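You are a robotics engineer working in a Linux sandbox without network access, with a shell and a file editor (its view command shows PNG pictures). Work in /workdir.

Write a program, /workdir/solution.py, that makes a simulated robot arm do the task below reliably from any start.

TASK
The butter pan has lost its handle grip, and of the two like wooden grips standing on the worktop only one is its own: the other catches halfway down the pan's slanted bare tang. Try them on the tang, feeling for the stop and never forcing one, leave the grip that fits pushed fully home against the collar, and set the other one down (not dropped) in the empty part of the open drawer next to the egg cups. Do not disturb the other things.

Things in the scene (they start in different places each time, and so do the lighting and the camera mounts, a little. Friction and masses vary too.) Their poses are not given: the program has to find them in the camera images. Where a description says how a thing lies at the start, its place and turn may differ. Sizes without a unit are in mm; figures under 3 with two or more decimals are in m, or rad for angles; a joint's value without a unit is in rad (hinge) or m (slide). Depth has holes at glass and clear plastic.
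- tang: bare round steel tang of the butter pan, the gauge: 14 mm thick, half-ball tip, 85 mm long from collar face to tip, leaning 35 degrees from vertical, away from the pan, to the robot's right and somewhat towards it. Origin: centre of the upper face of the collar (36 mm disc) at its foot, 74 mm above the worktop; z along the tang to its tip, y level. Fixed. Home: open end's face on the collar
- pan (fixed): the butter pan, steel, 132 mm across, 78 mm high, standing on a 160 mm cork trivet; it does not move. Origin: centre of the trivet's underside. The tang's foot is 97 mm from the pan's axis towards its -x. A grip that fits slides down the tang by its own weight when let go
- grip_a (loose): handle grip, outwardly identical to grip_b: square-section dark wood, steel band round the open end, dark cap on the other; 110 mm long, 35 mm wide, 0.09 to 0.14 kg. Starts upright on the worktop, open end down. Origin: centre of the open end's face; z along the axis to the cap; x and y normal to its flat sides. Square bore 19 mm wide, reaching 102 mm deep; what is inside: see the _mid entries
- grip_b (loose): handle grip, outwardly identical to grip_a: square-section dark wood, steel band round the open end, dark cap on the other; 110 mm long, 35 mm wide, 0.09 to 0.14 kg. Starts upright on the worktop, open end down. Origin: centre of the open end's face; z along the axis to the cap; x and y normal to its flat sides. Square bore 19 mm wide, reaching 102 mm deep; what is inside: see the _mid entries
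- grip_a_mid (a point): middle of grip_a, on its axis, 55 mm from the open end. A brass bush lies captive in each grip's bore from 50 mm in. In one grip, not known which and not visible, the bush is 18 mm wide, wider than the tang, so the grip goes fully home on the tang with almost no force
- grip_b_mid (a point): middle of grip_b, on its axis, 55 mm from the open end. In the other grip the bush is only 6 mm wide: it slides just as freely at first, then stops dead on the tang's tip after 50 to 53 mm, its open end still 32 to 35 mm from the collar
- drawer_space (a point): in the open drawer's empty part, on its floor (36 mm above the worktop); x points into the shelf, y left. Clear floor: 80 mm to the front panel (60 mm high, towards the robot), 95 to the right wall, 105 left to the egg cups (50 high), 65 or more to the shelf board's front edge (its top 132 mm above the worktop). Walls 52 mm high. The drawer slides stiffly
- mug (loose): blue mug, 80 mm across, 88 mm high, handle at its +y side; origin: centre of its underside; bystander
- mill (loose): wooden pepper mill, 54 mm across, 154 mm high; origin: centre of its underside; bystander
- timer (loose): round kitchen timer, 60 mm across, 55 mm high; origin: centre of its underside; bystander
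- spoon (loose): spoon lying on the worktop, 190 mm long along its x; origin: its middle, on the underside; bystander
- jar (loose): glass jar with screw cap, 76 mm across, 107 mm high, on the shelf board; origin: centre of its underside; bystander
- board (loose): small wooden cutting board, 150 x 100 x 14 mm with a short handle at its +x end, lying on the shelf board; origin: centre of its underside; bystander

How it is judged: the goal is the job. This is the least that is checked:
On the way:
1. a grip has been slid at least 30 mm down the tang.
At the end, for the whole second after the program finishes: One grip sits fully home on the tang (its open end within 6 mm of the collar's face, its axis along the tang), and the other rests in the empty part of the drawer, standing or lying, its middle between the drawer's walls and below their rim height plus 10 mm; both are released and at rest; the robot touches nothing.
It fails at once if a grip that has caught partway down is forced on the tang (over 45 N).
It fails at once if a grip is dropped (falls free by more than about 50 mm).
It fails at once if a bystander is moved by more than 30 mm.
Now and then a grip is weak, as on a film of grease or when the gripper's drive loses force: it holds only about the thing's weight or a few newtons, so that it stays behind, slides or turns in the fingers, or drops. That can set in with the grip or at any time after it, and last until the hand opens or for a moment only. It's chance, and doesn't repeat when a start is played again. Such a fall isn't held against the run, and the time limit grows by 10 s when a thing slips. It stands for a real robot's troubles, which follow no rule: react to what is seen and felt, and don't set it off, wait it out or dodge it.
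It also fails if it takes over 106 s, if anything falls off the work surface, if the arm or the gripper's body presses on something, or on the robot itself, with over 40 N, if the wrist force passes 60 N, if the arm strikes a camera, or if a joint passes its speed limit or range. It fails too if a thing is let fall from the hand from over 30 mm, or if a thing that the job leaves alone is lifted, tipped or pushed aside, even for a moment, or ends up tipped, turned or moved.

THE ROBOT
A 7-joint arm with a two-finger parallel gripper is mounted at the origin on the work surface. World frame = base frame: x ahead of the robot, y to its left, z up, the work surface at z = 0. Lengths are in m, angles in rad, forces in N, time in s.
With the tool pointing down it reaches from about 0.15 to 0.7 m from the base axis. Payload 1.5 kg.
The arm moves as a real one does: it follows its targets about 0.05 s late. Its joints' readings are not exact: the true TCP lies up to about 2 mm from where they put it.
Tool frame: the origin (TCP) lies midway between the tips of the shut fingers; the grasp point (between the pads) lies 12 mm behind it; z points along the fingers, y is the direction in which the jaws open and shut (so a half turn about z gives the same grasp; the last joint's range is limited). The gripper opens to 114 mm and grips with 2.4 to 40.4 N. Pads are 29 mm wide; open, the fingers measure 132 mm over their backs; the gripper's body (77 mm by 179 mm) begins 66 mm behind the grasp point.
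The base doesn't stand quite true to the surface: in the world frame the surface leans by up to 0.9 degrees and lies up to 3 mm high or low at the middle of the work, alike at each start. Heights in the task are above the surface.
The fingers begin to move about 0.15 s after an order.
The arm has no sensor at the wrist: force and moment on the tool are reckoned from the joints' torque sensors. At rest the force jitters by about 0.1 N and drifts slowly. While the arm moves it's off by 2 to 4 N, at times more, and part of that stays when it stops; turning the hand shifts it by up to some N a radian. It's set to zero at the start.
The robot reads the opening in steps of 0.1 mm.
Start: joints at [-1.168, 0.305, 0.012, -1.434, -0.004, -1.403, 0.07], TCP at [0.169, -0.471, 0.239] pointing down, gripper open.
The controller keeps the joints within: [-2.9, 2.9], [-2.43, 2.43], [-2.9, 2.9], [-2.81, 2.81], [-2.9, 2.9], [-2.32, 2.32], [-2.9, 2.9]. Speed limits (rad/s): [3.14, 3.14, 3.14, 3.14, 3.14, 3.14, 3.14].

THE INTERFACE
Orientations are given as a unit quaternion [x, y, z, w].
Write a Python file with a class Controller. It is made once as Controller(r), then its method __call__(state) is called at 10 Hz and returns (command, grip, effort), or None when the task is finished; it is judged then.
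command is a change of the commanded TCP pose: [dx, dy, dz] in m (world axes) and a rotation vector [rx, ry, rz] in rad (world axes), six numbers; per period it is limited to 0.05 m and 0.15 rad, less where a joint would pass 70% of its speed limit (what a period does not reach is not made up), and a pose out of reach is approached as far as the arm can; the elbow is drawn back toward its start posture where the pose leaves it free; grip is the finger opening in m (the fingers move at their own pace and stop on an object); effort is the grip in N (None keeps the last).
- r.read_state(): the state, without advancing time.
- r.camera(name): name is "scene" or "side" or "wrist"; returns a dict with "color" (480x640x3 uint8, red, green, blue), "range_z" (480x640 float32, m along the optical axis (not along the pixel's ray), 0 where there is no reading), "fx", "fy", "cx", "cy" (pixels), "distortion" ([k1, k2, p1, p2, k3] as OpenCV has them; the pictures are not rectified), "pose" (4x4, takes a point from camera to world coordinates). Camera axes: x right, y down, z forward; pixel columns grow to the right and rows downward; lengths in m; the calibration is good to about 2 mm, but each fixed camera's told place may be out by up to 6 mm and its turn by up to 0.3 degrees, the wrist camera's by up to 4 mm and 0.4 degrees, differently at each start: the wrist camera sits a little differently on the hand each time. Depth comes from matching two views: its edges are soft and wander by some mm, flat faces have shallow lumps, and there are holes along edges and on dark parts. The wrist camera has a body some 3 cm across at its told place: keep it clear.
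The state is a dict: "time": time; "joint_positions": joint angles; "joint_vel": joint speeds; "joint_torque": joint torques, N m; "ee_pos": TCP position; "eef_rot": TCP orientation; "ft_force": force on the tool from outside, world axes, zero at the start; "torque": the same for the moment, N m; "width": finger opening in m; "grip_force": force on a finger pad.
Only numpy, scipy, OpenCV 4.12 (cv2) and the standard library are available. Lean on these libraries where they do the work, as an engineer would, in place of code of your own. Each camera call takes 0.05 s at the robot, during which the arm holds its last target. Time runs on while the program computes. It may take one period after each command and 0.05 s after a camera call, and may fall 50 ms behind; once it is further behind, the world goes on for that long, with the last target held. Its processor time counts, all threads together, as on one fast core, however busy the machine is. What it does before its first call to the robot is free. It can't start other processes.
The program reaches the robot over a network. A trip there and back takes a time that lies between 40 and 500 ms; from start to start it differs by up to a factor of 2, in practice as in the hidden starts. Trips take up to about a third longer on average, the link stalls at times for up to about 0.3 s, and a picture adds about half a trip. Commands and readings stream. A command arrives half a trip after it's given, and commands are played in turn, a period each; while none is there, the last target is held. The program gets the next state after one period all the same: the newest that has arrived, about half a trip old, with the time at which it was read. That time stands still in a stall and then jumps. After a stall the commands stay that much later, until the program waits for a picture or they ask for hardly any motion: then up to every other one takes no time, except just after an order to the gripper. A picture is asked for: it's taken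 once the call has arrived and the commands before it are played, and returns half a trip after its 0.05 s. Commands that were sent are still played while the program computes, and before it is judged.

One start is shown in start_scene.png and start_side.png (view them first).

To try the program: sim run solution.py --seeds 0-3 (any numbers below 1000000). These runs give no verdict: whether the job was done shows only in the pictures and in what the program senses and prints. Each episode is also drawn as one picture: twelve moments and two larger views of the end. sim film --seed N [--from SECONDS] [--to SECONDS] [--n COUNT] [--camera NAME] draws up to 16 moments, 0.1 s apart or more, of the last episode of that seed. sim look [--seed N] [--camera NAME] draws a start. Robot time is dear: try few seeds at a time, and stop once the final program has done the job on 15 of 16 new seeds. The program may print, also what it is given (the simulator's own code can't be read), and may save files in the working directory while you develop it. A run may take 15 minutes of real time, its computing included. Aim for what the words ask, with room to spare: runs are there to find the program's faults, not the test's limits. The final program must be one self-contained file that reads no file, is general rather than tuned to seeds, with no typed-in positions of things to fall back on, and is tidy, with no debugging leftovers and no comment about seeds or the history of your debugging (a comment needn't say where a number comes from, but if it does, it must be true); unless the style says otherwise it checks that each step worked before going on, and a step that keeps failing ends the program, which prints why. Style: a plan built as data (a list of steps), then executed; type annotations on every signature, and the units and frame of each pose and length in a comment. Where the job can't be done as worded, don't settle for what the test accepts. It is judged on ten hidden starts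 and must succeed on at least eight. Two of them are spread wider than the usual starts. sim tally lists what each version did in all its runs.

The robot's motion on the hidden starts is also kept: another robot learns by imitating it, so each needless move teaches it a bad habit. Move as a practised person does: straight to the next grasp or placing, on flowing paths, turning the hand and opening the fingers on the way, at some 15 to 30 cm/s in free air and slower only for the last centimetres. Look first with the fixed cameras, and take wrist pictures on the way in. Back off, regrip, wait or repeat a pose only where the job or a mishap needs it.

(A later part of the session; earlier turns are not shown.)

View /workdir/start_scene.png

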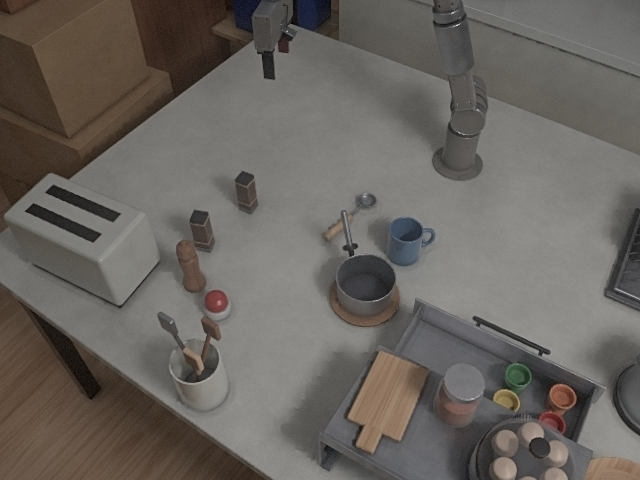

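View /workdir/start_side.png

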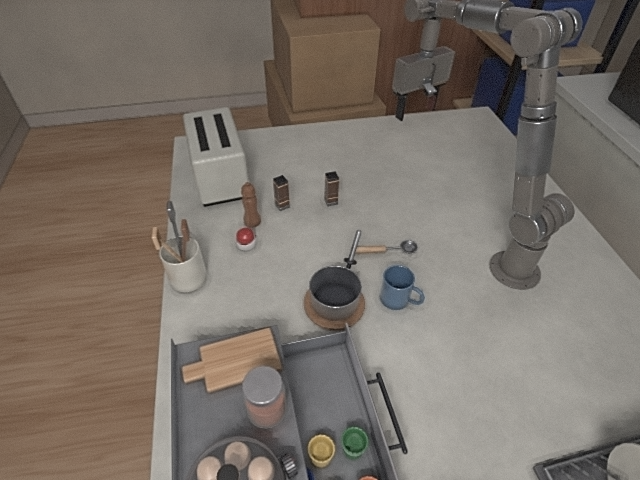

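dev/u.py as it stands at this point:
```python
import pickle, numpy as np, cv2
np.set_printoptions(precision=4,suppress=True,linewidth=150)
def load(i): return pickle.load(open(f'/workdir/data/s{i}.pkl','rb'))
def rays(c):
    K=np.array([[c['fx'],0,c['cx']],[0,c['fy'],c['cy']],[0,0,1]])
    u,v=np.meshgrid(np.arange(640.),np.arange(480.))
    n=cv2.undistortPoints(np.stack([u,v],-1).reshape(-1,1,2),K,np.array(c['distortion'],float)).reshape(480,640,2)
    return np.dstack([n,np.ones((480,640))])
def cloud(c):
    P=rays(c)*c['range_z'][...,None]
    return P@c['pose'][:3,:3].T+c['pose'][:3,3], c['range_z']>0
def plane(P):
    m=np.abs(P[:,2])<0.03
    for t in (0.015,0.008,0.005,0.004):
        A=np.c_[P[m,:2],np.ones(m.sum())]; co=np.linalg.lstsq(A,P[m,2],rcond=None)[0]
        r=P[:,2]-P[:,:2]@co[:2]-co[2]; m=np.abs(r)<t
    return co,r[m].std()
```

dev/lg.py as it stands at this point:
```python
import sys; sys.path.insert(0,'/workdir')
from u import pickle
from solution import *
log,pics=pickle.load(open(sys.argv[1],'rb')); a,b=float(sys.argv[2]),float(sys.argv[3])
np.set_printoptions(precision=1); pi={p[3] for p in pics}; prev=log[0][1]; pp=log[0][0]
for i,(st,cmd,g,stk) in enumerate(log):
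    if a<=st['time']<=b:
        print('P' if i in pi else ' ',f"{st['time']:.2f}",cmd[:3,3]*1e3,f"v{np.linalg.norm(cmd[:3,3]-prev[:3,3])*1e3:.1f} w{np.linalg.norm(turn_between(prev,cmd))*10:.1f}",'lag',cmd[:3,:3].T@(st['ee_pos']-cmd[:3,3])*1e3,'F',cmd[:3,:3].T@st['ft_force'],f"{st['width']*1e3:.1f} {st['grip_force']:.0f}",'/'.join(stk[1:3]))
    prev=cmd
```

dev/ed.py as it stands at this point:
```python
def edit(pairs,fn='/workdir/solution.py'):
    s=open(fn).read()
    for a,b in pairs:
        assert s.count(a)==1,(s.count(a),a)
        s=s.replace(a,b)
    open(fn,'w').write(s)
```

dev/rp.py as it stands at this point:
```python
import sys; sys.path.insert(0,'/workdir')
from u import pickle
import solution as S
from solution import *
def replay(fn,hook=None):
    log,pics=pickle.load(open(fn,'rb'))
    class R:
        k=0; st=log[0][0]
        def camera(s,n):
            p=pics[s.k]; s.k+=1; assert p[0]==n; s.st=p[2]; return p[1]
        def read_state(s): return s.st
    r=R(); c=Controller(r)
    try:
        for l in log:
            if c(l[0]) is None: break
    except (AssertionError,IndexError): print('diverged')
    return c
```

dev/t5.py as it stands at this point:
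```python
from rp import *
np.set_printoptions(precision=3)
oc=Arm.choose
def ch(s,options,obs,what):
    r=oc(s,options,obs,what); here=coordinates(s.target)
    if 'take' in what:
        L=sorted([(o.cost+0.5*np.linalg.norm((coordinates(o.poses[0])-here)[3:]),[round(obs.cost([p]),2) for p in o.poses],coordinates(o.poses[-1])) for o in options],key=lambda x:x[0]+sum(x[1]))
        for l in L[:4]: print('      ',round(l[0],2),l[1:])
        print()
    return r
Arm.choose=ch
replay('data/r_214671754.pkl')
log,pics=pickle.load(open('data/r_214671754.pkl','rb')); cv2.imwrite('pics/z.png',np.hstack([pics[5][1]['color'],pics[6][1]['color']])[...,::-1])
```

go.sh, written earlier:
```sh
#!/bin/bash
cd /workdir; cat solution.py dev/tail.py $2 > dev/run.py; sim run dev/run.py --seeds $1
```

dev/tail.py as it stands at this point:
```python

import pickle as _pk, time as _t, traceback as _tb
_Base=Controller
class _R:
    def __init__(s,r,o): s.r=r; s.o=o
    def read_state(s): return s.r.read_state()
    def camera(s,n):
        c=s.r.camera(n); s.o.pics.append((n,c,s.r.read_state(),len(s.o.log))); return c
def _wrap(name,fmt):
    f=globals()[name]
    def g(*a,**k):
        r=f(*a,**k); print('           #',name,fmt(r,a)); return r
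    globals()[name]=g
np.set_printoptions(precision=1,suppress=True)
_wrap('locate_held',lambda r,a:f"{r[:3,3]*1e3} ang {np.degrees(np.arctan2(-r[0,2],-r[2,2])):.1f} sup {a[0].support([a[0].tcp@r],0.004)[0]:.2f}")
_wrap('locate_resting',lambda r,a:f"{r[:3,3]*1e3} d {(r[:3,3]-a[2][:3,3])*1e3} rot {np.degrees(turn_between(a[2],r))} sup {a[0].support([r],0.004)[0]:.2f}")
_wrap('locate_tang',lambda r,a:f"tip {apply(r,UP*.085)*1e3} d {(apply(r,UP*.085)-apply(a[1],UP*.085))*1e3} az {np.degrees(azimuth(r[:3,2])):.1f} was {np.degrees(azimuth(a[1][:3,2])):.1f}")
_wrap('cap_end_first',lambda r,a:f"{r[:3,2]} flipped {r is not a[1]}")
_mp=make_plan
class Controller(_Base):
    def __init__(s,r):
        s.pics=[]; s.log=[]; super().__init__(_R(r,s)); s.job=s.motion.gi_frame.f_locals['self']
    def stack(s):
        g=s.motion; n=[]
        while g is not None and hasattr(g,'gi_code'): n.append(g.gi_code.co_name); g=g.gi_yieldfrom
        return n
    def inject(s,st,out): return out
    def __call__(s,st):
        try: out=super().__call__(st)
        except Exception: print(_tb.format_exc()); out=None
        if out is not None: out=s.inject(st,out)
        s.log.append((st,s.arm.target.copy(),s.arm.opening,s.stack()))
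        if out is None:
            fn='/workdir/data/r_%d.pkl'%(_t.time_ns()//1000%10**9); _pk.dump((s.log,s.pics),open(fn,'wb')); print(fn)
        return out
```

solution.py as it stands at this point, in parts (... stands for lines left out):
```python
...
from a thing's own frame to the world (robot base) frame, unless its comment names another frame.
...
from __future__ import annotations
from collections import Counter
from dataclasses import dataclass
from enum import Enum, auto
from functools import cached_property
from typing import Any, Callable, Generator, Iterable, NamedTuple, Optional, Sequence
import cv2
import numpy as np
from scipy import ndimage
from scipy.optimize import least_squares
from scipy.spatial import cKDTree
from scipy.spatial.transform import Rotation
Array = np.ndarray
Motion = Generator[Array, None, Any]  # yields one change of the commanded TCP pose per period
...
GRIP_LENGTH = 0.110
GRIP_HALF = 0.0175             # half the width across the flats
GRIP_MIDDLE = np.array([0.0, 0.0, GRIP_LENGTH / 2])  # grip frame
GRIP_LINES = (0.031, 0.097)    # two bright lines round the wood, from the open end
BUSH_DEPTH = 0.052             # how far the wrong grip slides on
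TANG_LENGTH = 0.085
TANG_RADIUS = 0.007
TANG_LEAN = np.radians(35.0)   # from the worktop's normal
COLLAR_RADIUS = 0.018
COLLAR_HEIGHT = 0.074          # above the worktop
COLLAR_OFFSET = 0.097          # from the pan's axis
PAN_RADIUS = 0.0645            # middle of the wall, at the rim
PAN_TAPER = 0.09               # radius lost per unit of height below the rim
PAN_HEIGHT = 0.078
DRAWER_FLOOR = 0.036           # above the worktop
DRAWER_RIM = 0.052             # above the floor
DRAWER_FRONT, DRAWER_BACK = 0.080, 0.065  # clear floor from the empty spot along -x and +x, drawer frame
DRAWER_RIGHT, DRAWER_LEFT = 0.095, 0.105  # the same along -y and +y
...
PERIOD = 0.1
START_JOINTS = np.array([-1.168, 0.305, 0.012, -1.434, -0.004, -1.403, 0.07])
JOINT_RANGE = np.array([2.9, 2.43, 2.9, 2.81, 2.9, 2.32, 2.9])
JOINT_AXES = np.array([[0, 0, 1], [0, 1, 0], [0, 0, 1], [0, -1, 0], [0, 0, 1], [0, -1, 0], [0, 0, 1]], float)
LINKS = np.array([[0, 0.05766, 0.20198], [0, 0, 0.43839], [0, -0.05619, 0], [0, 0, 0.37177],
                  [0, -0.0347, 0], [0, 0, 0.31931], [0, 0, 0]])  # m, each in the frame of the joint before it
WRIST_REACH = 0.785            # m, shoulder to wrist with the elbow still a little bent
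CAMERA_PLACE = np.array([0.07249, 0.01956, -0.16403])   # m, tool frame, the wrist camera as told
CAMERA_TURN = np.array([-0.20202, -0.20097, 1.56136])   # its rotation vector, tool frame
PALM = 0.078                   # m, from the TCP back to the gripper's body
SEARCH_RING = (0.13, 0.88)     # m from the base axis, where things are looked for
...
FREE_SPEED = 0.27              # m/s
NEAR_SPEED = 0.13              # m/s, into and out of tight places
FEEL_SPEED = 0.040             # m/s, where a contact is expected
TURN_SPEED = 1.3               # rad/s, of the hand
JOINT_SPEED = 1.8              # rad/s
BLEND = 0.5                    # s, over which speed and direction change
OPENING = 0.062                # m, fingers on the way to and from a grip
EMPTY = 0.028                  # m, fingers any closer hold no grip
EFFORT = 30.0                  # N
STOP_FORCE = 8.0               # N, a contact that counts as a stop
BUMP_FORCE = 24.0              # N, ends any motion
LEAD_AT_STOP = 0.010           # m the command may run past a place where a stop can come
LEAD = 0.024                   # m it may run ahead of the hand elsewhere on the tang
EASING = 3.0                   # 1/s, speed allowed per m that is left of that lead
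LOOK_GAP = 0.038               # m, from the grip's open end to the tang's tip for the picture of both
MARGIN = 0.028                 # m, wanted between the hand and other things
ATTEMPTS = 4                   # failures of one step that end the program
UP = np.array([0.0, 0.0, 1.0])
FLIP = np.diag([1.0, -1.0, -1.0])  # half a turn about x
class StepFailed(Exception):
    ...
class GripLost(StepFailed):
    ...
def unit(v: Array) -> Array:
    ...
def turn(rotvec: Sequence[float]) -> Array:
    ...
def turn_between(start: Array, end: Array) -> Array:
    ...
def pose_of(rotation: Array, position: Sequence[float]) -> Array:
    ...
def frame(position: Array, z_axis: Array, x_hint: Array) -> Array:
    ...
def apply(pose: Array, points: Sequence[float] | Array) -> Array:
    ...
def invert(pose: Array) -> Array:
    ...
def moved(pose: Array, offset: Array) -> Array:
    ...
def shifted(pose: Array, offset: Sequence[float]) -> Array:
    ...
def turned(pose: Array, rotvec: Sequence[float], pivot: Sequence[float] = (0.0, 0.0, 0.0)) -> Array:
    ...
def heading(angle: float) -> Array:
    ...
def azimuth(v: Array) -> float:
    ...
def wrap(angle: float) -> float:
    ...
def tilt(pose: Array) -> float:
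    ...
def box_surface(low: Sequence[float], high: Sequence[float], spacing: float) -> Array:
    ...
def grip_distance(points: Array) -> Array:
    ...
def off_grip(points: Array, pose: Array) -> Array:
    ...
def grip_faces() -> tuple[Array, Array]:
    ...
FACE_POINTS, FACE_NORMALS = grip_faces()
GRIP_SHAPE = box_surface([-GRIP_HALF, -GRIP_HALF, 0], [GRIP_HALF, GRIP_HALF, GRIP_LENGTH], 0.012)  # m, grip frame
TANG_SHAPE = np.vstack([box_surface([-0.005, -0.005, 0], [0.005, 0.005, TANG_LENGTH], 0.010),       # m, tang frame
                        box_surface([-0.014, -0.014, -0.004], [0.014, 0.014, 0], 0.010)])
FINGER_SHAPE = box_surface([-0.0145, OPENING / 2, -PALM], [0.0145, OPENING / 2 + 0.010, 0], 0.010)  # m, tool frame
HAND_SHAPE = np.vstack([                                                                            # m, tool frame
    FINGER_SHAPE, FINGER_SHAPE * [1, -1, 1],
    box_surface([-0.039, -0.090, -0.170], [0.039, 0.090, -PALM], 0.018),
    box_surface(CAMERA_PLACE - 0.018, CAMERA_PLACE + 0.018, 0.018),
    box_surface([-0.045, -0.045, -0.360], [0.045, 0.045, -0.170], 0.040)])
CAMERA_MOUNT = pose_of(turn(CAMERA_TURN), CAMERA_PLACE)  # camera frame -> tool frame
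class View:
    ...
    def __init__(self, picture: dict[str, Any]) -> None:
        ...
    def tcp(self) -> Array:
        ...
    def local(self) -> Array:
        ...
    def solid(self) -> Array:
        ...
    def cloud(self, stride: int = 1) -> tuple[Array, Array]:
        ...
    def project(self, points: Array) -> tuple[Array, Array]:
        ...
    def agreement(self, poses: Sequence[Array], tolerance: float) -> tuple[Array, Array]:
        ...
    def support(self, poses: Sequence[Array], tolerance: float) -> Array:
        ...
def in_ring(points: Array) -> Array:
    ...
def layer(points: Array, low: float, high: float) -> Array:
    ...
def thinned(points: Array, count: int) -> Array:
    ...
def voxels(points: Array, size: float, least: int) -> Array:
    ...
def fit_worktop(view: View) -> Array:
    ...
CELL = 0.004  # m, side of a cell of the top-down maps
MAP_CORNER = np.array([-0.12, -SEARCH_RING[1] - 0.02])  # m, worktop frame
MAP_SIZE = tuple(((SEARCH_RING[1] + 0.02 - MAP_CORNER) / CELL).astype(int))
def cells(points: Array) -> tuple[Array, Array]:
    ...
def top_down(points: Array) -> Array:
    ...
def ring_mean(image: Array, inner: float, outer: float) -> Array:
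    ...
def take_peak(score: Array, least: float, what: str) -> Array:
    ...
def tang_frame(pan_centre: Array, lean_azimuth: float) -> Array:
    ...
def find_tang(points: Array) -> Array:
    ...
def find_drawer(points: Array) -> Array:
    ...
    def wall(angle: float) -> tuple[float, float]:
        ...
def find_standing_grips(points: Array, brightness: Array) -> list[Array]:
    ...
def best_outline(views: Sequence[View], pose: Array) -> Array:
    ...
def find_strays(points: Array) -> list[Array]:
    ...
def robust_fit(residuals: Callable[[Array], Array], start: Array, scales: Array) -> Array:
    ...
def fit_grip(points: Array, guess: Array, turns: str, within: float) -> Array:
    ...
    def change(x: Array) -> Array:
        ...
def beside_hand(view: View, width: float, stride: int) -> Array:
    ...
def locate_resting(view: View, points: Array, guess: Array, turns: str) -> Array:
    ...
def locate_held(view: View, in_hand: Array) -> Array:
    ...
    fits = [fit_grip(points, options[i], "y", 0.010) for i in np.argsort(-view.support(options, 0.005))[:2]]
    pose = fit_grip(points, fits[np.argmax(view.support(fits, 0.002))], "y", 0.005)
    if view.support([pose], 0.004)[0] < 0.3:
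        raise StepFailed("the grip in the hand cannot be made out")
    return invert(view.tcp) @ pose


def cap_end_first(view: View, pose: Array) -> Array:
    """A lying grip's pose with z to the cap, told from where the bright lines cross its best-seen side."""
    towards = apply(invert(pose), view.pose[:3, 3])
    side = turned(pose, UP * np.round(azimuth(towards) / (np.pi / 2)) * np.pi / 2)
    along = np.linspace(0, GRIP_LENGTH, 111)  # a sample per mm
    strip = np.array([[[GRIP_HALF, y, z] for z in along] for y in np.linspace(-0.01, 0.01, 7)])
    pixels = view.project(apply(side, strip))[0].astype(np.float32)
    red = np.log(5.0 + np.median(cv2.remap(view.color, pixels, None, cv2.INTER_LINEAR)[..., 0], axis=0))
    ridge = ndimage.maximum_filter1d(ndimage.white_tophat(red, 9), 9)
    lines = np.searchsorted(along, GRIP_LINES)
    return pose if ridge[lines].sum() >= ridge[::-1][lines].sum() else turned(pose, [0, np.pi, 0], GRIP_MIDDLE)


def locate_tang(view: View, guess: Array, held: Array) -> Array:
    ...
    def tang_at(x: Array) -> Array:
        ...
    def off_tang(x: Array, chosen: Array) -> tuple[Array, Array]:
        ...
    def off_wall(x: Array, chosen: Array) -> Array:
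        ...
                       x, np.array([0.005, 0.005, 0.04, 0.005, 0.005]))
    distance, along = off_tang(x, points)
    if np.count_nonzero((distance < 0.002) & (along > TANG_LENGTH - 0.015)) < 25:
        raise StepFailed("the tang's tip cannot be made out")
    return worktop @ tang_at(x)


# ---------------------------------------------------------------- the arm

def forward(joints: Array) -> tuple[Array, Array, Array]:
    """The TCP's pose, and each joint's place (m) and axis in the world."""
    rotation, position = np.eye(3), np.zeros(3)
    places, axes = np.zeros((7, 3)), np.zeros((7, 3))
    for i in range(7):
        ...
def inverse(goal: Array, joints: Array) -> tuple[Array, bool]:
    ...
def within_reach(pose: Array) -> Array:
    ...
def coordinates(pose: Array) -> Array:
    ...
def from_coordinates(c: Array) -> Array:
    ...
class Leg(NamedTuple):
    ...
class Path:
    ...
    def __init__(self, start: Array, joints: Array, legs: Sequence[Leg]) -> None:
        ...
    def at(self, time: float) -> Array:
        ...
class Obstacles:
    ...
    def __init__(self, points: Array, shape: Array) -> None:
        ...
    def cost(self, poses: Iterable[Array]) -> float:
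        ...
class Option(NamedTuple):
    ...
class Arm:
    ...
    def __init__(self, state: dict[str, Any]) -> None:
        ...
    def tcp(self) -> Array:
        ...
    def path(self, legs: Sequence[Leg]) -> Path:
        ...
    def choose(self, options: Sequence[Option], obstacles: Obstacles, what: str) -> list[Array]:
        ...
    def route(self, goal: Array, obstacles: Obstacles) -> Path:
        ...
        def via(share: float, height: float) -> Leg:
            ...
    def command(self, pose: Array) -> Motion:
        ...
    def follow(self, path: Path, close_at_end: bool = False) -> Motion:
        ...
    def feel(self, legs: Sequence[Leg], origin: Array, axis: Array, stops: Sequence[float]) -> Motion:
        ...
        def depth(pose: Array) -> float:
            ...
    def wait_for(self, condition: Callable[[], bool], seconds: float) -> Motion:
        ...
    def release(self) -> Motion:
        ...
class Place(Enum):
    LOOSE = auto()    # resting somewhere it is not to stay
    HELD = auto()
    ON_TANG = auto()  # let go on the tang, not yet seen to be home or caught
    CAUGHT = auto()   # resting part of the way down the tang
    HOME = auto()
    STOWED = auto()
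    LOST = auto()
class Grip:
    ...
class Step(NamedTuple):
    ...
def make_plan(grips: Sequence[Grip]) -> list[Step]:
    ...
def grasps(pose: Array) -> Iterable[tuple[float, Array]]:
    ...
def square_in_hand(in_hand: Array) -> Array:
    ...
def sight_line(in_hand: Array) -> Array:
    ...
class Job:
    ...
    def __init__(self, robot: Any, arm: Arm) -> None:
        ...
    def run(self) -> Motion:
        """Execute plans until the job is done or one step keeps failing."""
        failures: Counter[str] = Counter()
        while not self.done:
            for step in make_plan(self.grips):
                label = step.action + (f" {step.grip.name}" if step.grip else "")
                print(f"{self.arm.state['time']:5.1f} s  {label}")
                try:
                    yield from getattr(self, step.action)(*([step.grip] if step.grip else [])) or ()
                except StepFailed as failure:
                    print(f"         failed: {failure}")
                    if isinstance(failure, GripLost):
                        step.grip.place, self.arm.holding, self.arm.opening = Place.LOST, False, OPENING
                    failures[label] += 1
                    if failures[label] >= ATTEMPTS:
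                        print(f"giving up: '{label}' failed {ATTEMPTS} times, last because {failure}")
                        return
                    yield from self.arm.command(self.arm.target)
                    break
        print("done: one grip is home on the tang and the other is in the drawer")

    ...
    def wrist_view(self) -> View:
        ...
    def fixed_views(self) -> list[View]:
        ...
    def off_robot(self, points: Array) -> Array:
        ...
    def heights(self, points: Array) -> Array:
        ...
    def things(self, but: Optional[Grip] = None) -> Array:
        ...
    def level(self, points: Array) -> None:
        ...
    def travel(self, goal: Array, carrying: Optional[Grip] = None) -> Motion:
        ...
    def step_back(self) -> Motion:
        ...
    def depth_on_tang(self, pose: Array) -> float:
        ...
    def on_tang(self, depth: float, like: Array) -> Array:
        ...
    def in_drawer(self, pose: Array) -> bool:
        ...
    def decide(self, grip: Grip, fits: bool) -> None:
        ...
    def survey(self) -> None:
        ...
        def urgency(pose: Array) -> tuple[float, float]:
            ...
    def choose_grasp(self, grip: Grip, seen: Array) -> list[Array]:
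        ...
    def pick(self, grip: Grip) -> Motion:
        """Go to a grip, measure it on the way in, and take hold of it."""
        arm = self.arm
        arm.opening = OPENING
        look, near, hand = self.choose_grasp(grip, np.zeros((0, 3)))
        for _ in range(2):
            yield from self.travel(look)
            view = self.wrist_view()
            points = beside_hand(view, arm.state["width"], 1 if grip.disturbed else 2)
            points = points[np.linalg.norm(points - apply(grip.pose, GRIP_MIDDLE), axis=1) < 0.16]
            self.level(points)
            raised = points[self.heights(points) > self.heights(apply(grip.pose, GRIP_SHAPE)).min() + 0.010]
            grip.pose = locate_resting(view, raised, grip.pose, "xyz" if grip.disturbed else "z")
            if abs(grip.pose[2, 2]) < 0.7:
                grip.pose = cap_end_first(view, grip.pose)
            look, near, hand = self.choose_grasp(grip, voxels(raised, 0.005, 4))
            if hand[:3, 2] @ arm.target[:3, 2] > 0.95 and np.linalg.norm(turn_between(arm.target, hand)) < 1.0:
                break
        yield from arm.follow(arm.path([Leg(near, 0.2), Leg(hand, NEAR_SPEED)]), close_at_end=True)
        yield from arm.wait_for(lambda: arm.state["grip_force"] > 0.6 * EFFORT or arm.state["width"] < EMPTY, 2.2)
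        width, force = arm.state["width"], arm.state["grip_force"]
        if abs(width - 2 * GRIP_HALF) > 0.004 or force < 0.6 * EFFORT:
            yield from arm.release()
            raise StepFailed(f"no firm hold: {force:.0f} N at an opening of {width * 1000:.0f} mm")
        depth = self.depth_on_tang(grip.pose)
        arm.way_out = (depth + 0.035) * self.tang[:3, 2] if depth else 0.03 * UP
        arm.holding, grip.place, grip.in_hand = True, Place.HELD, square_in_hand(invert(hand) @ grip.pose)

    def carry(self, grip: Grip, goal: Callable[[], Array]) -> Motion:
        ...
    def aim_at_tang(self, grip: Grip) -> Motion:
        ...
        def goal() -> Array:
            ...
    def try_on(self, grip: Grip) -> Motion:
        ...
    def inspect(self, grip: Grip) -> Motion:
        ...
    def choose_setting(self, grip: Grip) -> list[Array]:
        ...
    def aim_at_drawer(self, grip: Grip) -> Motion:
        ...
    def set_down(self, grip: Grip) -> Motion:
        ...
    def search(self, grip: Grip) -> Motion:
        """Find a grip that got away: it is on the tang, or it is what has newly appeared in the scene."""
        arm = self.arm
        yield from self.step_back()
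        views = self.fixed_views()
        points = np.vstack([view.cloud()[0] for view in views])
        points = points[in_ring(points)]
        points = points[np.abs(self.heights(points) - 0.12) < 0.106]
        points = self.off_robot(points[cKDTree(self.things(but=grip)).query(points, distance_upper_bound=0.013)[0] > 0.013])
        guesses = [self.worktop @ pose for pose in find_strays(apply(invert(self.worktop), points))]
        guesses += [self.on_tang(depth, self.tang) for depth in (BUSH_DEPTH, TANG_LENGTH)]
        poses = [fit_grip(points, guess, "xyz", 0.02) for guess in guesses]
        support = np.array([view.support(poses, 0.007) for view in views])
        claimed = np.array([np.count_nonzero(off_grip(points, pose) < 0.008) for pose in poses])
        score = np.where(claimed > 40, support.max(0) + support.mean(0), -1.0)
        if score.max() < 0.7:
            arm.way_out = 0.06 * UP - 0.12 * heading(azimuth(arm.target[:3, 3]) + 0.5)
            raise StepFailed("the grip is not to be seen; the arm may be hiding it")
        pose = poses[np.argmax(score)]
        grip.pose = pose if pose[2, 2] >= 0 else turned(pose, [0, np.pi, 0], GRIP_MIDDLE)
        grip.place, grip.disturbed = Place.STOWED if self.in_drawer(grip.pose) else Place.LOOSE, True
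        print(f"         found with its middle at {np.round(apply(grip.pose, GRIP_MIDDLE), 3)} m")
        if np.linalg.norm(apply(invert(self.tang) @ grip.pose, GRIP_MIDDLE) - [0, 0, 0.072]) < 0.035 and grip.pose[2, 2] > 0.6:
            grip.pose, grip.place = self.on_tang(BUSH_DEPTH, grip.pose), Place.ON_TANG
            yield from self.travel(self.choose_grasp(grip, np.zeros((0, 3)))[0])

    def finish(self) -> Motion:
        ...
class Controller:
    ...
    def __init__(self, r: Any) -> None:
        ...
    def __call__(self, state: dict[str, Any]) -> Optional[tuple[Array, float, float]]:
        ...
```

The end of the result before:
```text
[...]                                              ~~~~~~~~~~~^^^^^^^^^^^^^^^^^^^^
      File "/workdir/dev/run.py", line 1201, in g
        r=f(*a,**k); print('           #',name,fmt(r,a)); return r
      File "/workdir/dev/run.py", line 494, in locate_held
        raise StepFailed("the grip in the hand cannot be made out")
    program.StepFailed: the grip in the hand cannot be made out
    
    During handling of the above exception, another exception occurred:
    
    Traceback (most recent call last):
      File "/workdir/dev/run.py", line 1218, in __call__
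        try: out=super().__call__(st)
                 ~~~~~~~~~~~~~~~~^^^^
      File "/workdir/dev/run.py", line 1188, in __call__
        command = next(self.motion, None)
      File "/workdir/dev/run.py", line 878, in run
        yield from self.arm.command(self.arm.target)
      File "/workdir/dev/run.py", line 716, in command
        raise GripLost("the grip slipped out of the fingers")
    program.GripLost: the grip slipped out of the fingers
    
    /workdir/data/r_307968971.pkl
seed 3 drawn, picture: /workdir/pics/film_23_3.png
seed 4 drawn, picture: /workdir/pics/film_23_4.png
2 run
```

```bash
cd /workdir; wc -l solution.py; cat > dev/sh.py <<'E'
from u import *
import sys
ims=[]
for a in sys.argv[1:]:
    f,ks=a.split(':'); log,pics=pickle.load(open(f'data/r_{f}.pkl','rb')); print([(i,p[0],round(p[2]['time'],1)) for i,p in enumerate(pics)])
    ims+=[pics[int(k)][1]['color'][...,::-1] for k in ks.split(',')]
while len(ims)%3: ims.append(ims[0]*0)
cv2.imwrite('pics/z.png',np.vstack([np.hstack(ims[i:i+3]) for i in range(0,len(ims),3)]))
E
python3 dev/sh.py 367055438:5,6,7,8,10 307968971:3; python3 dev/lg.py data/r_307968971.pkl 6.8 10
```

View /workdir/pics/z.png

```text
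1189 solution.py
[(0, 'scene', 0.2), (1, 'side', 0.5), (2, 'wrist', 3.3), (3, 'wrist', 7.5), (4, 'scene', 7.9), (5, 'side', 8.3), (6, 'wrist', 11.4), (7, 'wrist', 15.5), (8, 'wrist', 20.7), (9, 'wrist', 27.3), (10, 'wrist', 29.5), (11, 'wrist', 30.8), (12, 'wrist', 35.8), (13, 'wrist', 38.5), (14, 'wrist', 43.4), (15, 'scene', 47.0), (16, 'side', 47.3)]
[(0, 'scene', 0.3), (1, 'side', 0.9), (2, 'wrist', 4.0), (3, 'wrist', 8.0)]
  6.82 [ 529.1 -302.2  175.7] v17.2 w1.3 lag [32.  47.8 65.4] F [ 2.  -2.4  2. ] 34.9 30 aim_at_tang/carry
  6.95 [ 529.  -295.4  191.4] v17.2 w1.3 lag [28.4 53.9 57. ] F [ 0.5 -0.8  1.2] 34.9 30 aim_at_tang/carry
  7.03 [ 528.9 -289.4  205.5] v15.3 w1.2 lag [25.2 61.9 53.2] F [ 0.7 -0.   2.4] 34.9 30 aim_at_tang/carry
  7.15 [ 528.8 -284.7  216.4] v11.9 w0.9 lag [19.  57.7 40.8] F [2.2 0.9 1.4] 34.9 30 aim_at_tang/carry
  7.25 [ 528.8 -281.4  224.1] v8.4 w0.6 lag [12.8 56.9 31.9] F [2.6 1.1 2.1] 34.9 30 aim_at_tang/carry
  7.35 [ 528.7 -279.4  228.7] v5.0 w0.4 lag [ 8.2 49.7 23.5] F [1.9 0.6 1.9] 34.9 30 aim_at_tang/carry
  7.45 [ 528.7 -278.8  230.1] v1.5 w0.1 lag [ 4.8 38.7 15. ] F [2.7 2.6 2.5] 34.9 30 aim_at_tang/carry
P 7.54 [ 528.7 -278.8  230.1] v0.0 w0.0 lag [ 2.6 27.4  8.5] F [3.2 1.  1.4] 35.3 0 command
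  8.25 [ 528.7 -278.8  230.1] v0.0 w0.0 lag [ 0.1 -0.1  0.2] F [ 3.6 -0.9  1.6] 6.8 0 command
  8.34 [ 528.7 -278.8  230.1] v0.0 w0.0 lag [ 0.3 -0.6  0.5] F [ 2.8 -0.6  1.5] 1.0 0 command
  8.43 [ 528.7 -278.8  230.1] v0.0 w0.0 lag [ 0.3 -0.8  0.5] F [ 3.6 -0.4  2. ] 0.4 0
```

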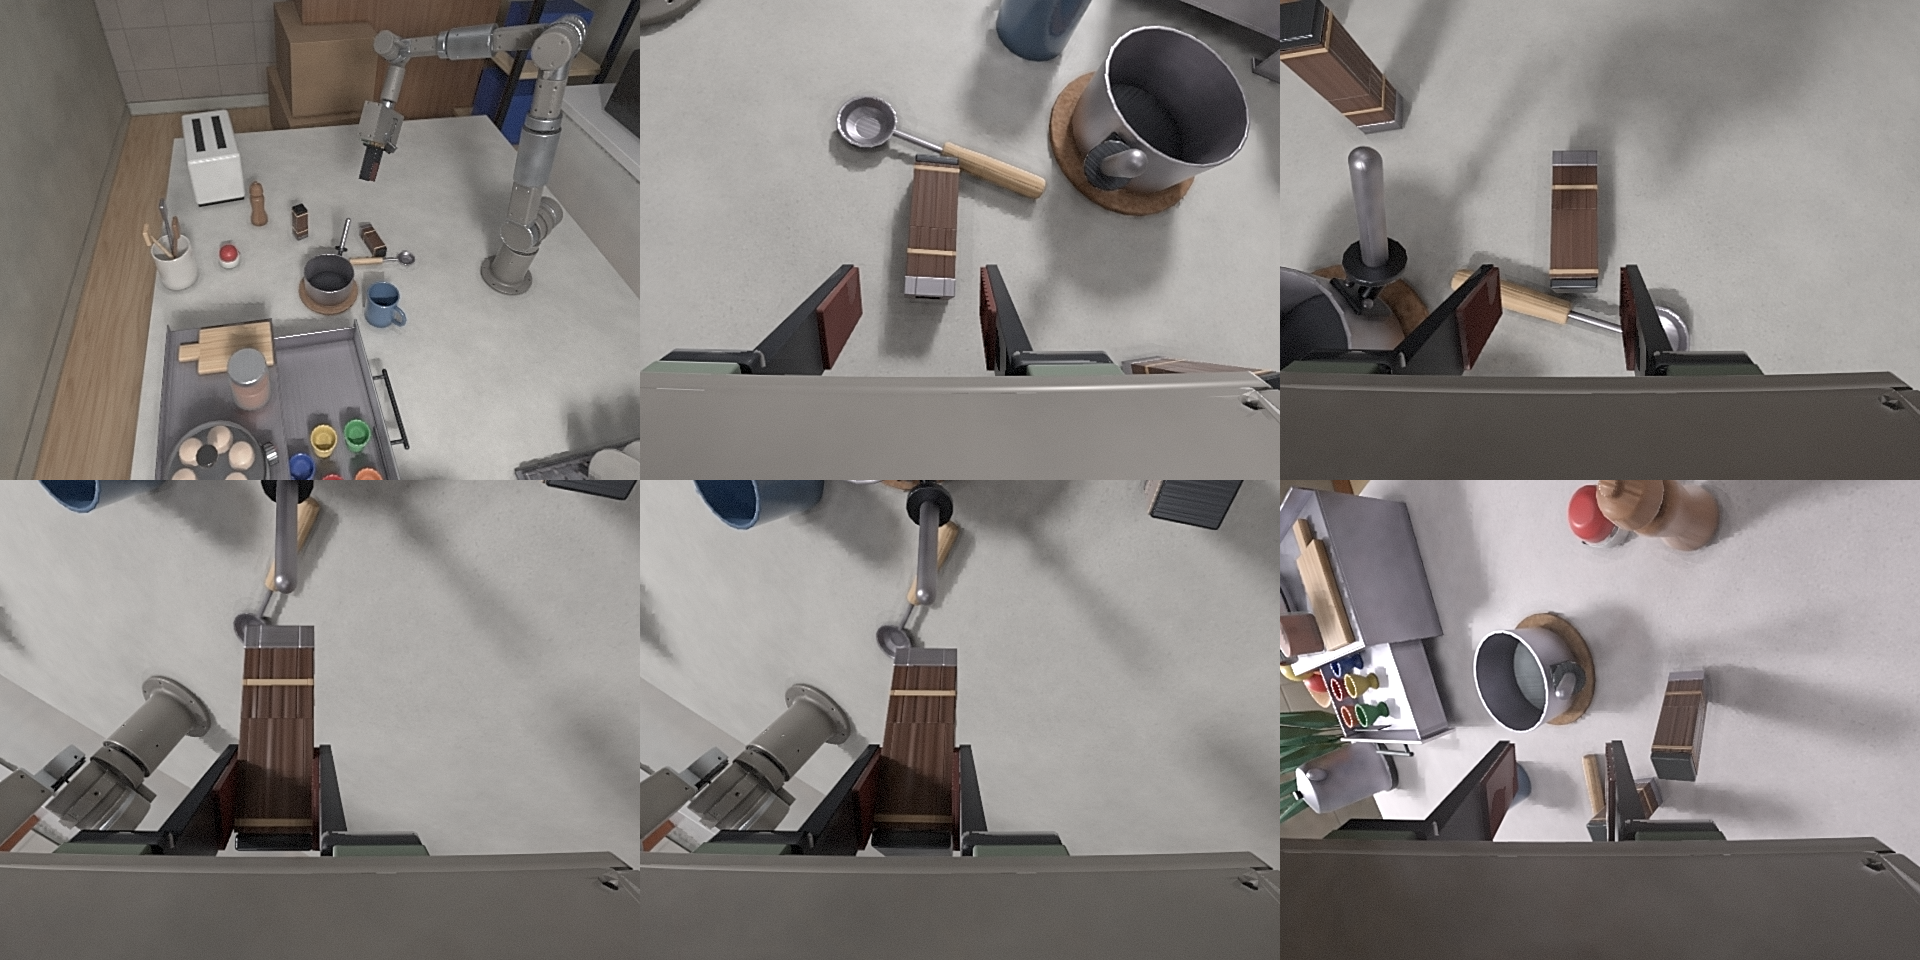

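```bash
cd /workdir; cat > dev/e3.py <<'E'
from ed import edit
s=open('/workdir/solution.py').read()
a=s.index("def cap_end_first"); b=s.index("# ---------------------------------------------------------------- the arm")
new='''def cap_evidence(view: View, pose: Array) -> float:
    """Positive if the bright lines across a lying grip's best-seen side say that the pose's z points to the cap."""
    towards = apply(invert(pose), view.pose[:3, 3])
    side = turned(pose, UP * np.round(azimuth(towards) / (np.pi / 2)) * np.pi / 2)
    along = np.linspace(0, GRIP_LENGTH, 111)  # a sample per mm
    strip = np.array([[[GRIP_HALF, y, z] for z in along] for y in np.linspace(-0.01, 0.01, 7)])
    pixels = view.project(apply(side, strip))[0].astype(np.float32)
    red, _, blue = np.median(cv2.remap(view.color, pixels, None, cv2.INTER_LINEAR), axis=0).T
    ridge = ndimage.maximum_filter1d(ndimage.white_tophat(np.maximum(2 * red - blue, 0), 11), 11)
    lines = np.searchsorted(along, GRIP_LINES)
    return float(ridge[lines].sum() - ridge[::-1][lines].sum())


def end_for_end(pose: Array) -> Array:
    return turned(pose, [0, np.pi, 0], GRIP_MIDDLE)


def locate_tang(view: View, guess: Array, held: Array) -> Array:
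    """Pose of the tang, fitted to the rod, the collar and the pan's wall; `held` is the held grip's pose."""
    worktop = fit_worktop(view)
    points = view.cloud()[0]
    points = points[np.linalg.norm(points - guess[:3, 3], axis=1) < 0.19]
    points = apply(invert(worktop), points[off_grip(points, held) > 0.008])
    eye, guess = apply(invert(worktop), view.pose[:3, 3]), invert(worktop) @ guess

    # Parameters: the pan's centre x and y, the lean's azimuth, a height error, and the wall's own shift outwards.
    def tang_at(x: Array) -> Array:
        return moved(tang_frame(x[:2], x[2]), x[3] * UP)

    def off_tang(x: Array, chosen: Array) -> tuple[Array, Array]:
        local = apply(invert(tang_at(x)), chosen)
        radius, z = np.hypot(local[:, 0], local[:, 1]), local[:, 2]
        rod = np.hypot(radius, z - np.clip(z, 0, TANG_LENGTH - TANG_RADIUS)) - TANG_RADIUS
        return np.minimum(np.abs(rod), np.hypot(np.maximum(radius - COLLAR_RADIUS + 0.001, 0), z)), z

    def off_wall(x: Array, chosen: Array) -> Array:
        radius = np.linalg.norm(chosen[:, :2] - x[:2] - x[4] * heading(x[2])[:2], axis=1)
        return radius - PAN_RADIUS + PAN_TAPER * (PAN_HEIGHT - chosen[:, 2])

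    # The fit starts with the axis behind the surface seen near the tip; it could not cross over from the wrong side.
    upper = layer(points, COLLAR_HEIGHT + 0.045, COLLAR_HEIGHT + TANG_LENGTH)
    upper = apply(invert(guess), upper + 0.8 * TANG_RADIUS * unit(upper - eye))
    upper = upper[np.hypot(upper[:, 0], upper[:, 1]) < 0.032]
    if len(upper) < 25:
        raise StepFailed("the tang is not where it was expected")
    across = np.median(upper, axis=0)
    lean = azimuth(guess[:3, 2])
    foot = apply(guess, [across[0], across[1], 0])
    foot += (COLLAR_HEIGHT - foot[2]) / guess[2, 2] * guess[:3, 2]
    x = np.array([*(foot - COLLAR_OFFSET * heading(lean))[:2], lean, 0.0, 0.0])
    for within in (0.012, 0.005):
        distance, along = off_tang(x, points)
        rod = thinned(points[(distance < within) & (along > -0.006)], 600)
        wall = layer(points, 0.025, PAN_HEIGHT + 0.003)
        wall = thinned(wall[np.abs(off_wall(x, wall)) < within], 250)
        x = robust_fit(lambda p: np.concatenate([off_tang(p, rod)[0], 0.5 * off_wall(p, wall), [p[4]]]),
                       x, np.array([0.005, 0.005, 0.04, 0.005, 0.005]))
    distance, along = off_tang(x, points)
    if np.count_nonzero((distance < 0.002) & (along > TANG_LENGTH - 0.015)) < 25 or abs(x[3]) > 0.005:
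        raise StepFailed("the tang's tip cannot be made out")
    return worktop @ tang_at(x)


'''
open('/workdir/solution.py','w').write(s[:a]+new+s[b:])
edit([
("""            if abs(grip.pose[2, 2]) < 0.7:
                grip.pose = cap_end_first(view, grip.pose)
""","""            if grip.pose[2, 2] < 0.9 and not self.depth_on_tang(grip.pose) and cap_evidence(view, grip.pose) < 0:
                grip.pose = end_for_end(grip.pose)
"""),
("""        grip.pose = pose if pose[2, 2] >= 0 else turned(pose, [0, np.pi, 0], GRIP_MIDDLE)
""","""        cap_first = pose[2, 2] if abs(pose[2, 2]) > 0.7 else sum(cap_evidence(view, pose) for view in views)
        grip.pose = pose if cap_first >= 0 else end_for_end(pose)
"""),
("""                    yield from self.arm.command(self.arm.target)
                    break""","""                    break"""),
])
edit([("_wrap('cap_end_first',lambda r,a:f\"{r[:3,2]} flipped {r is not a[1]}\")","_wrap('cap_evidence',lambda r,a:f\"{r:.0f} {a[1][:3,2]}\")")],'/workdir/dev/tail.py')
E
python3 dev/e3.py; cat > dev/t6.py <<'E'
from rp import *
import glob
np.set_printoptions(precision=1,suppress=True)
rng=np.random.default_rng(0)
for fn in sorted(glob.glob('data/r_*.pkl')):
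    log,pics=pickle.load(open(fn,'rb'))
    class R:
        def camera(s,n): return pics[n=='side'][1]
        def read_state(s): return log[0][0]
    j=Job(R(),Arm(log[0][0])); j.survey()
    for k,(n,c,st,i) in enumerate(pics):
        if n=='wrist' and len(log[i][3])>2 and log[i][3][1:3]==['try_on','feel']:
            v=View(c); T=[]
            for t in range(8):
                g=moved(turned(j.tang,[0,0,0]),rng.uniform(-.009,.009,3)*(t>0))
                try: r=locate_tang(v,g,v.tcp@pose_of(np.eye(3),[0,0,-0.04])); T.append(np.r_[apply(r,UP*.085)*1e3,np.degrees(azimuth(r[:3,2]))])
                except StepFailed as e: print(e)
            print(fn,k,T[0],np.ptp(T,axis=0))
E
python3 dev/t6.py; dev/go.sh 3-4 dev/inj.py
```

```text
data/r_167489761.pkl 3 [ 426.6 -147.8  144.  -120. ] [0. 0. 0. 0.]
data/r_170185208.pkl 3 [ 552.4 -214.4  140.4  -94.7] [0. 0. 0. 0.]
data/r_172466729.pkl 3 [ 541.5 -116.7  142.8 -128.5] [0. 0. 0. 0.]
data/r_175329035.pkl 3 [ 627.3 -146.1  141.2 -123.4] [0. 0. 0. 0.]
data/r_175329035.pkl 6 [ 626.3 -146.7  140.4 -123.8] [0. 0. 0. 0.]
data/r_207299713.pkl 3 [ 617.5 -175.9  143.  -122.4] [0. 0. 0. 0.]
data/r_216576493.pkl 3 [ 488.8 -210.3  142.2 -121.1] [0. 0. 0. 0.]
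data/r_220404197.pkl 3 [ 620.1 -135.1  141.9 -125.2] [0. 0. 0. 0.]
data/r_367055438.pkl 8 [ 426.9 -147.5  143.6 -120.6] [0. 0. 0. 0.]
data/r_367055438.pkl 11 [ 426.5 -147.4  144.  -120.9] [0. 0. 0. 0.]
seed 3: ran (14.28 s, 1.36 s of it while the program computed)
  peaks (forces smoothed over 0.04 s; joint_speed as a share of its limit): {'wrist_N': 3.4, 'joint_speed': 0.66}
  printed:
      0.0 s  survey
      0.5 s  pick grip 1
               # locate_resting [ 490.374 -461.216   -2.773] d [-3.623 -7.214 -0.518] rot [-0.017 -0.029  5.023] sup 1.00
      5.2 s  aim_at_tang grip 1
       INJECT at 6.2167 [ 0.464 -0.396  0.131]
             failed: the grip slipped out of the fingers
      7.5 s  search grip 1
               # cap_evidence -23 [ 0.046 -0.975 -0.218]
               # cap_evidence -72 [ 0.046 -0.975 -0.218]
             found with its middle at [ 0.383 -0.17   0.026] m
      8.2 s  pick grip 1
               # locate_resting [ 383.358 -220.039   17.714] d [-2.374  3.835  3.291] rot [-2.238  5.88   0.756] sup 0.89
               # cap_evidence 152 [-0.038  0.982  0.184]
             failed: there is no room or reach to take the grip
     10.6 s  pick grip 1
               # locate_resting [ 383.761 -223.725   16.33 ] d [ 0.402 -3.685 -1.384] rot [ 0.398  0.179 -0.477] sup 1.00
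               # cap_evidence 116 [-0.029  0.981  0.191]
             failed: there is no room or reach to take the grip
     12.7 s  pick grip 1
             failed: there is no room or reach to take the grip
     12.7 s  pick grip 1
             failed: there is no room or reach to take the grip
    giving up: 'pick grip 1' failed 4 times, last because there is no room or reach to take the grip
    /workdir/data/r_468986861.pkl
seed 4: ran (40.32 s, 2.45 s of it while the program computed)
  peaks (forces smoothed over 0.04 s; joint_speed as a share of its limit): {'wrist_N': 17.05, 'joint_speed': 0.51}
  printed:
      0.0 s  survey
      0.9 s  pick grip 1
               # locate_resting [ 530.64  -336.275   -6.22 ] d [-3.36  -2.3   -1.632] rot [-0.006  0.078 -6.98 ] sup 1.00
      6.3 s  aim_at_tang grip 1
       INJECT at 7.3667 [ 0.53  -0.319  0.133]
             failed: the grip in the hand cannot be made out
      8.4 s  aim_at_tang grip 1
             failed: the grip slipped out of the fingers
      8.8 s  search grip 1
               # cap_evidence 27 [-0.986 -0.161  0.037]
               # cap_evidence 46 [-0.986 -0.161  0.037]
             found with its middle at [ 0.432 -0.276  0.013] m
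      9.7 s  pick grip 1
               # locate_resting [ 489.846 -263.513   13.065] d [3.952 3.426 2.175] rot [-6.781 -3.616  0.234] sup 1.00
               # cap_evidence 145 [-0.987 -0.163 -0.006]
               # locate_resting [ 491.462 -263.646   14.61 ] d [ 1.616 -0.134  1.545] rot [ 0.436 -0.009 -0.285] sup 1.00
               # cap_evidence 142 [-0.987 -0.158 -0.007]
     15.1 s  aim_at_tang grip 1
               # locate_held [50.624 -0.472 45.802] ang 45.0 sup 0.95
               # locate_tang tip [ 551.606 -216.52   138.184] d [-0.799  3.684 -2.116] az -94.0 was -93.9
     18.6 s  try_on grip 1
             a stop at 86.8 mm
               # locate_held [52.748  0.073 47.384] ang 45.3 sup 0.92
     25.0 s  inspect grip 1
               # locate_resting [ 554.397 -169.579   66.547] d [-0.604 -1.725 -3.255] rot [ 0.753  0.024 -1.388] sup 0.98
             it rests 85.6 mm down the tang
             grip 1 fits
     26.6 s  pick grip 2
               # locate_resting [ 383.568 -183.125   -5.12 ] d [-2.432 -1.14  -0.308] rot [-0.003  0.045 -3.999] sup 1.00
     31.1 s  aim_at_drawer grip 2
               # locate_held [ 0.388  0.303 69.773] ang -0.0 sup 1.00
     34.4 s  set_down grip 2
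     36.7 s  finish
    done: one grip is home on the tang and the other is in the drawer
    /workdir/data/r_507080822.pkl
seed 3 drawn, picture: /workdir/pics/film_25_3.png
seed 4 drawn, picture: /workdir/pics/film_25_4.png
2 run
```

```bash
cd /workdir; python3 dev/sh.py 468986861:6,7 507080822:9; cat > dev/t5.py <<'E'
from rp import *
np.set_printoptions(precision=3)
oc=Arm.choose
def ch(s,options,obs,what):
    here=coordinates(s.target)
    if 'take' in what:
        L=sorted([(o.cost+0.5*np.linalg.norm((coordinates(o.poses[0])-here)[3:]),[round(obs.cost([p]),2) for p in o.poses],coordinates(o.poses[-1]),s.path([Leg(p,.3) for p in o.poses]).possible,o.poses[-1]) for o in options],key=lambda x:x[0]+sum(x[1]))
        for l in L[:6]:
            d,i=obs.tree.query(apply(l[-1],obs.shape)); k=d.argmin(); print('      ',round(l[0],2),l[1:-1],round(d[k],4),obs.shape[k],obs.tree.data[i[k]])
        print()
    return oc(s,options,obs,what)
Arm.choose=ch
replay(sys.argv[1])
E
python3 dev/t5.py data/r_468986861.pkl | head -50
```

View /workdir/pics/z.png

```text
[(0, 'scene', 0.2), (1, 'side', 0.5), (2, 'wrist', 3.3), (3, 'wrist', 7.5), (4, 'scene', 7.8), (5, 'side', 8.2), (6, 'wrist', 10.6), (7, 'wrist', 12.7)]
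[(0, 'scene', 0.3), (1, 'side', 0.9), (2, 'wrist', 4.0), (3, 'wrist', 8.4), (4, 'scene', 9.3), (5, 'side', 9.7), (6, 'wrist', 11.7), (7, 'wrist', 13.2), (8, 'wrist', 18.6), (9, 'wrist', 24.4), (10, 'wrist', 26.6), (11, 'wrist', 29.2), (12, 'wrist', 34.4), (13, 'scene', 38.3), (14, 'side', 38.8)]
  0.0 s  survey
  0.5 s  pick grip 1
       0.9 ([0.0, 0.0, 0.0], array([ 0.494, -0.454,  0.068,  0.006, -0.003, -1.676]), True) 0.0291 [ 0.015  0.031 -0.02 ] [ 0.461 -0.494  0.082]
       1.5 ([0.0, 0.0, 0.0], array([ 0.494, -0.454,  0.082,  0.006, -0.003, -1.676]), True) 0.0287 [0.015 0.031 0.   ] [ 0.461 -0.494  0.082]
       0.83 ([0.0, 0.0, 0.7], array([ 0.494, -0.454,  0.068,  0.006, -0.003, -0.105]), True) 0.0145 [-0.015  0.041 -0.02 ] [ 0.461 -0.494  0.082]
       1.43 ([0.0, 0.0, 0.79], array([ 0.494, -0.454,  0.082,  0.006, -0.003, -0.105]), True) 0.0137 [-0.015  0.041  0.   ] [ 0.461 -0.494  0.082]
       2.46 ([0.0, 0.0, 0.04], array([ 0.494, -0.45 ,  0.066,  0.353, -0.04 , -1.675]), True) 0.0246 [ 0.015  0.031 -0.029] [ 0.461 -0.494  0.082]
       2.56 ([0.0, 0.0, 0.0], array([ 0.494, -0.454,  0.068,  0.006, -0.003,  1.466]), True) 0.0291 [-0.015 -0.031 -0.02 ] [ 0.461 -0.494  0.082]

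       0.66 ([0.0, 0.0, 0.29], array([ 0.49 , -0.462,  0.067,  0.006, -0.003, -1.588]), True) 0.0193 [ 0.015  0.031 -0.02 ] [ 0.461 -0.494  0.082]
       1.26 ([0.0, 0.0, 0.32], array([ 0.49 , -0.462,  0.081,  0.006, -0.003, -1.588]), True) 0.0189 [0.015 0.031 0.   ] [ 0.461 -0.494  0.082]
       1.15 ([0.0, 0.0, 0.7], array([ 0.49 , -0.462,  0.067,  0.006, -0.003, -0.017]), True) 0.0145 [-0.015  0.031 -0.02 ] [ 0.461 -0.494  0.082]
       1.75 ([0.0, 0.0, 0.77], array([ 0.49 , -0.462,  0.081,  0.006, -0.003, -0.017]), True) 0.0139 [-0.015  0.031  0.   ] [ 0.461 -0.494  0.082]
       2.3 ([0.0, 0.01, 0.63], array([ 0.49 , -0.458,  0.066,  0.355, -0.009, -1.587]), True) 0.0152 [ 0.015  0.031 -0.029] [ 0.461 -0.494  0.082]
       2.3 ([0.0, 0.0, 0.7], array([ 0.49 , -0.462,  0.067,  0.006, -0.003, -3.159]), True) 0.0145 [ 0.015 -0.031 -0.02 ] [ 0.461 -0.494  0.082]

  5.2 s  aim_at_tang grip 1
         failed: the grip slipped out of the fingers
  7.5 s  search grip 1
         found with its middle at [ 0.383 -0.17   0.026] m
  8.2 s  pick grip 1
       3.8 ([1.23, 1.3, 10.63], array([ 0.383, -0.16 ,  0.023, -0.3  , -0.109, -1.564]), True) 0.0051 [-0.008 -0.072 -0.078] [ 0.442 -0.129  0.102]
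       4.1 ([1.75, 2.95, 10.1], array([ 0.384, -0.161,  0.021, -0.038, -0.106, -1.55 ]), True) 0.0053 [-0.039 -0.072 -0.078] [ 0.449 -0.117  0.1  ]
       3.31 ([0.19, 0.56, 14.9], array([ 0.383, -0.158,  0.026, -0.563, -0.107, -1.578]), False) 0.0033 [-0.039 -0.072 -0.078] [ 0.447 -0.085  0.078]
       4.43 ([0.13, 0.77, 15.13], array([ 0.384, -0.158,  0.019,  0.224, -0.099, -1.536]), True) 0.0032 [-0.039 -0.054 -0.093] [ 0.425 -0.137  0.125]
       3.01 ([0.21, 9.95, 15.32], array([ 0.383, -0.156,  0.025, -1.   , -0.091, -1.605]), False) 0.0032 [-0.039 -0.09  -0.078] [ 0.467 -0.068  0.046]
       5.13 ([7.33, 19.34, 15.32], array([ 0.383, -0.156,  0.025, -1.   , -0.091,  1.536]), True) 0.0032 [ 0.039  0.09  -0.078] [ 0.467 -0.068  0.046]

       2.74 ([0.26, 0.82, 17.12], array([ 0.381, -0.154,  0.027, -0.599, -0.024, -1.533]), True) 0.0024 [ 0.039 -0.054 -0.093] [ 0.435 -0.13   0.124]
       4.23 ([1.25, 1.32, 16.88], array([ 0.381, -0.154,  0.02 ,  0.185,  0.005, -1.532]), True) 0.0025 [-0.039 -0.054 -0.109] [ 0.433 -0.134  0.132]
       3.24 ([11.14, 10.38, 15.25], array([ 0.381, -0.156,  0.024, -0.338, -0.015, -1.533]), True) 0.0032 [-0.008 -0.054 -0.078] [ 0.436 -0.119  0.094]
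       3.71 ([19.29, 18.46, 12.7], array([ 0.381, -0.157,  0.022, -0.076, -0.005, -1.532]), False) 0.0043 [-0.023 -0.054 -0.078] [ 0.433 -0.123  0.102]

         failed: there is no room or reach to take the grip
 10.6 s  pick grip 1
       4.23 ([1.22, 1.31, 10.36], array([ 0.381, -0.154,  0.02 ,  0.185,  0.005, -1.532]), True) 0.0052 [-0.039 -0.054 -0.109] [ 0.437 -0.136  0.13 ]
       2.74 ([0.26, 0.82, 15.51], array([ 0.381, -0.154,  0.027, -0.599, -0.024, -1.533]), True) 0.0031 [-0.039 -0.09  -0.078] [ 0.467 -0.072  0.069]
       3.24 ([11.14, 10.38, 15.25], array([ 0.381, -0.156,  0.024, -0.338, -0.015, -1.533]), True) 0.0032 [-0.008 -0.054 -0.078] [ 0.436 -0.119  0.094]
       3.71 ([19.29, 16.33, 12.7], array([ 0.381, -0.157,  0.022, -0.076, -0.005, -1.532]), False) 0.0043 [-0.023 -0.054 -0.078] [ 0.433 -0.123  0.102]

       2.98 ([0.59, 1.03, 19.12], array([ 0.382, -0.158,  0.026, -0.593, -0.017, -1.54 ]), True) 0.0016 [ 0.008 -0.054 -0.078] [ 0.436 -0.119  0.094]
       3.99 ([0.74, 4.4, 17.27], array([ 0.382, -0.158,  0.019,  0.192,  0.007, -1.541]), True) 0.0024 [-0.039 -0.054 -0.093] [ 0.436 -0.138  0.117]
       3.72 ([13.52, 13.37, 12.7], array([ 0.382, -0.161,  0.021, -0.069, -0.001, -1.541]), True) 0.0043 [-0.039 -0.072 -0.078] [ 0.452 -0.113  0.092]
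       3.45 ([13.51, 12.65, 13.77], array([ 0.382, -0.159,  0.023, -0.331, -0.009, -1.541]), True) 0.0038 [-0.039 -0.072 -0.078] [ 0.453 -0.092  0.082]

         failed: there is no room or reach to take the grip
 12.7 s  pick grip 1
       2.98 ([0.59, 1.03, 19.12], array([ 0.382, -0.158,  0.026, -0.593, -0.017, -1.54 ]), True) 0.0016 [ 0.008 -0.054 -0.078] [ 0.436 -0.119  0.094]
       3.99 ([0.74, 4.4, 17.27], array([ 0.382, -0.158,  0.019,  0.192,  0.007, -1.541]), True) 0.0024 [-0.039 -0.054 -0.093] [ 0.436 -0.138  0.117]
       3.72 ([13.52, 13.37, 12.7], array([ 0.382, -0.161,  0.021, -0.069, -0.001, -1.541]), True) 0.0043 [-0.039 -0.072 -0.078] [ 0.452 -0.113  0.092]
```

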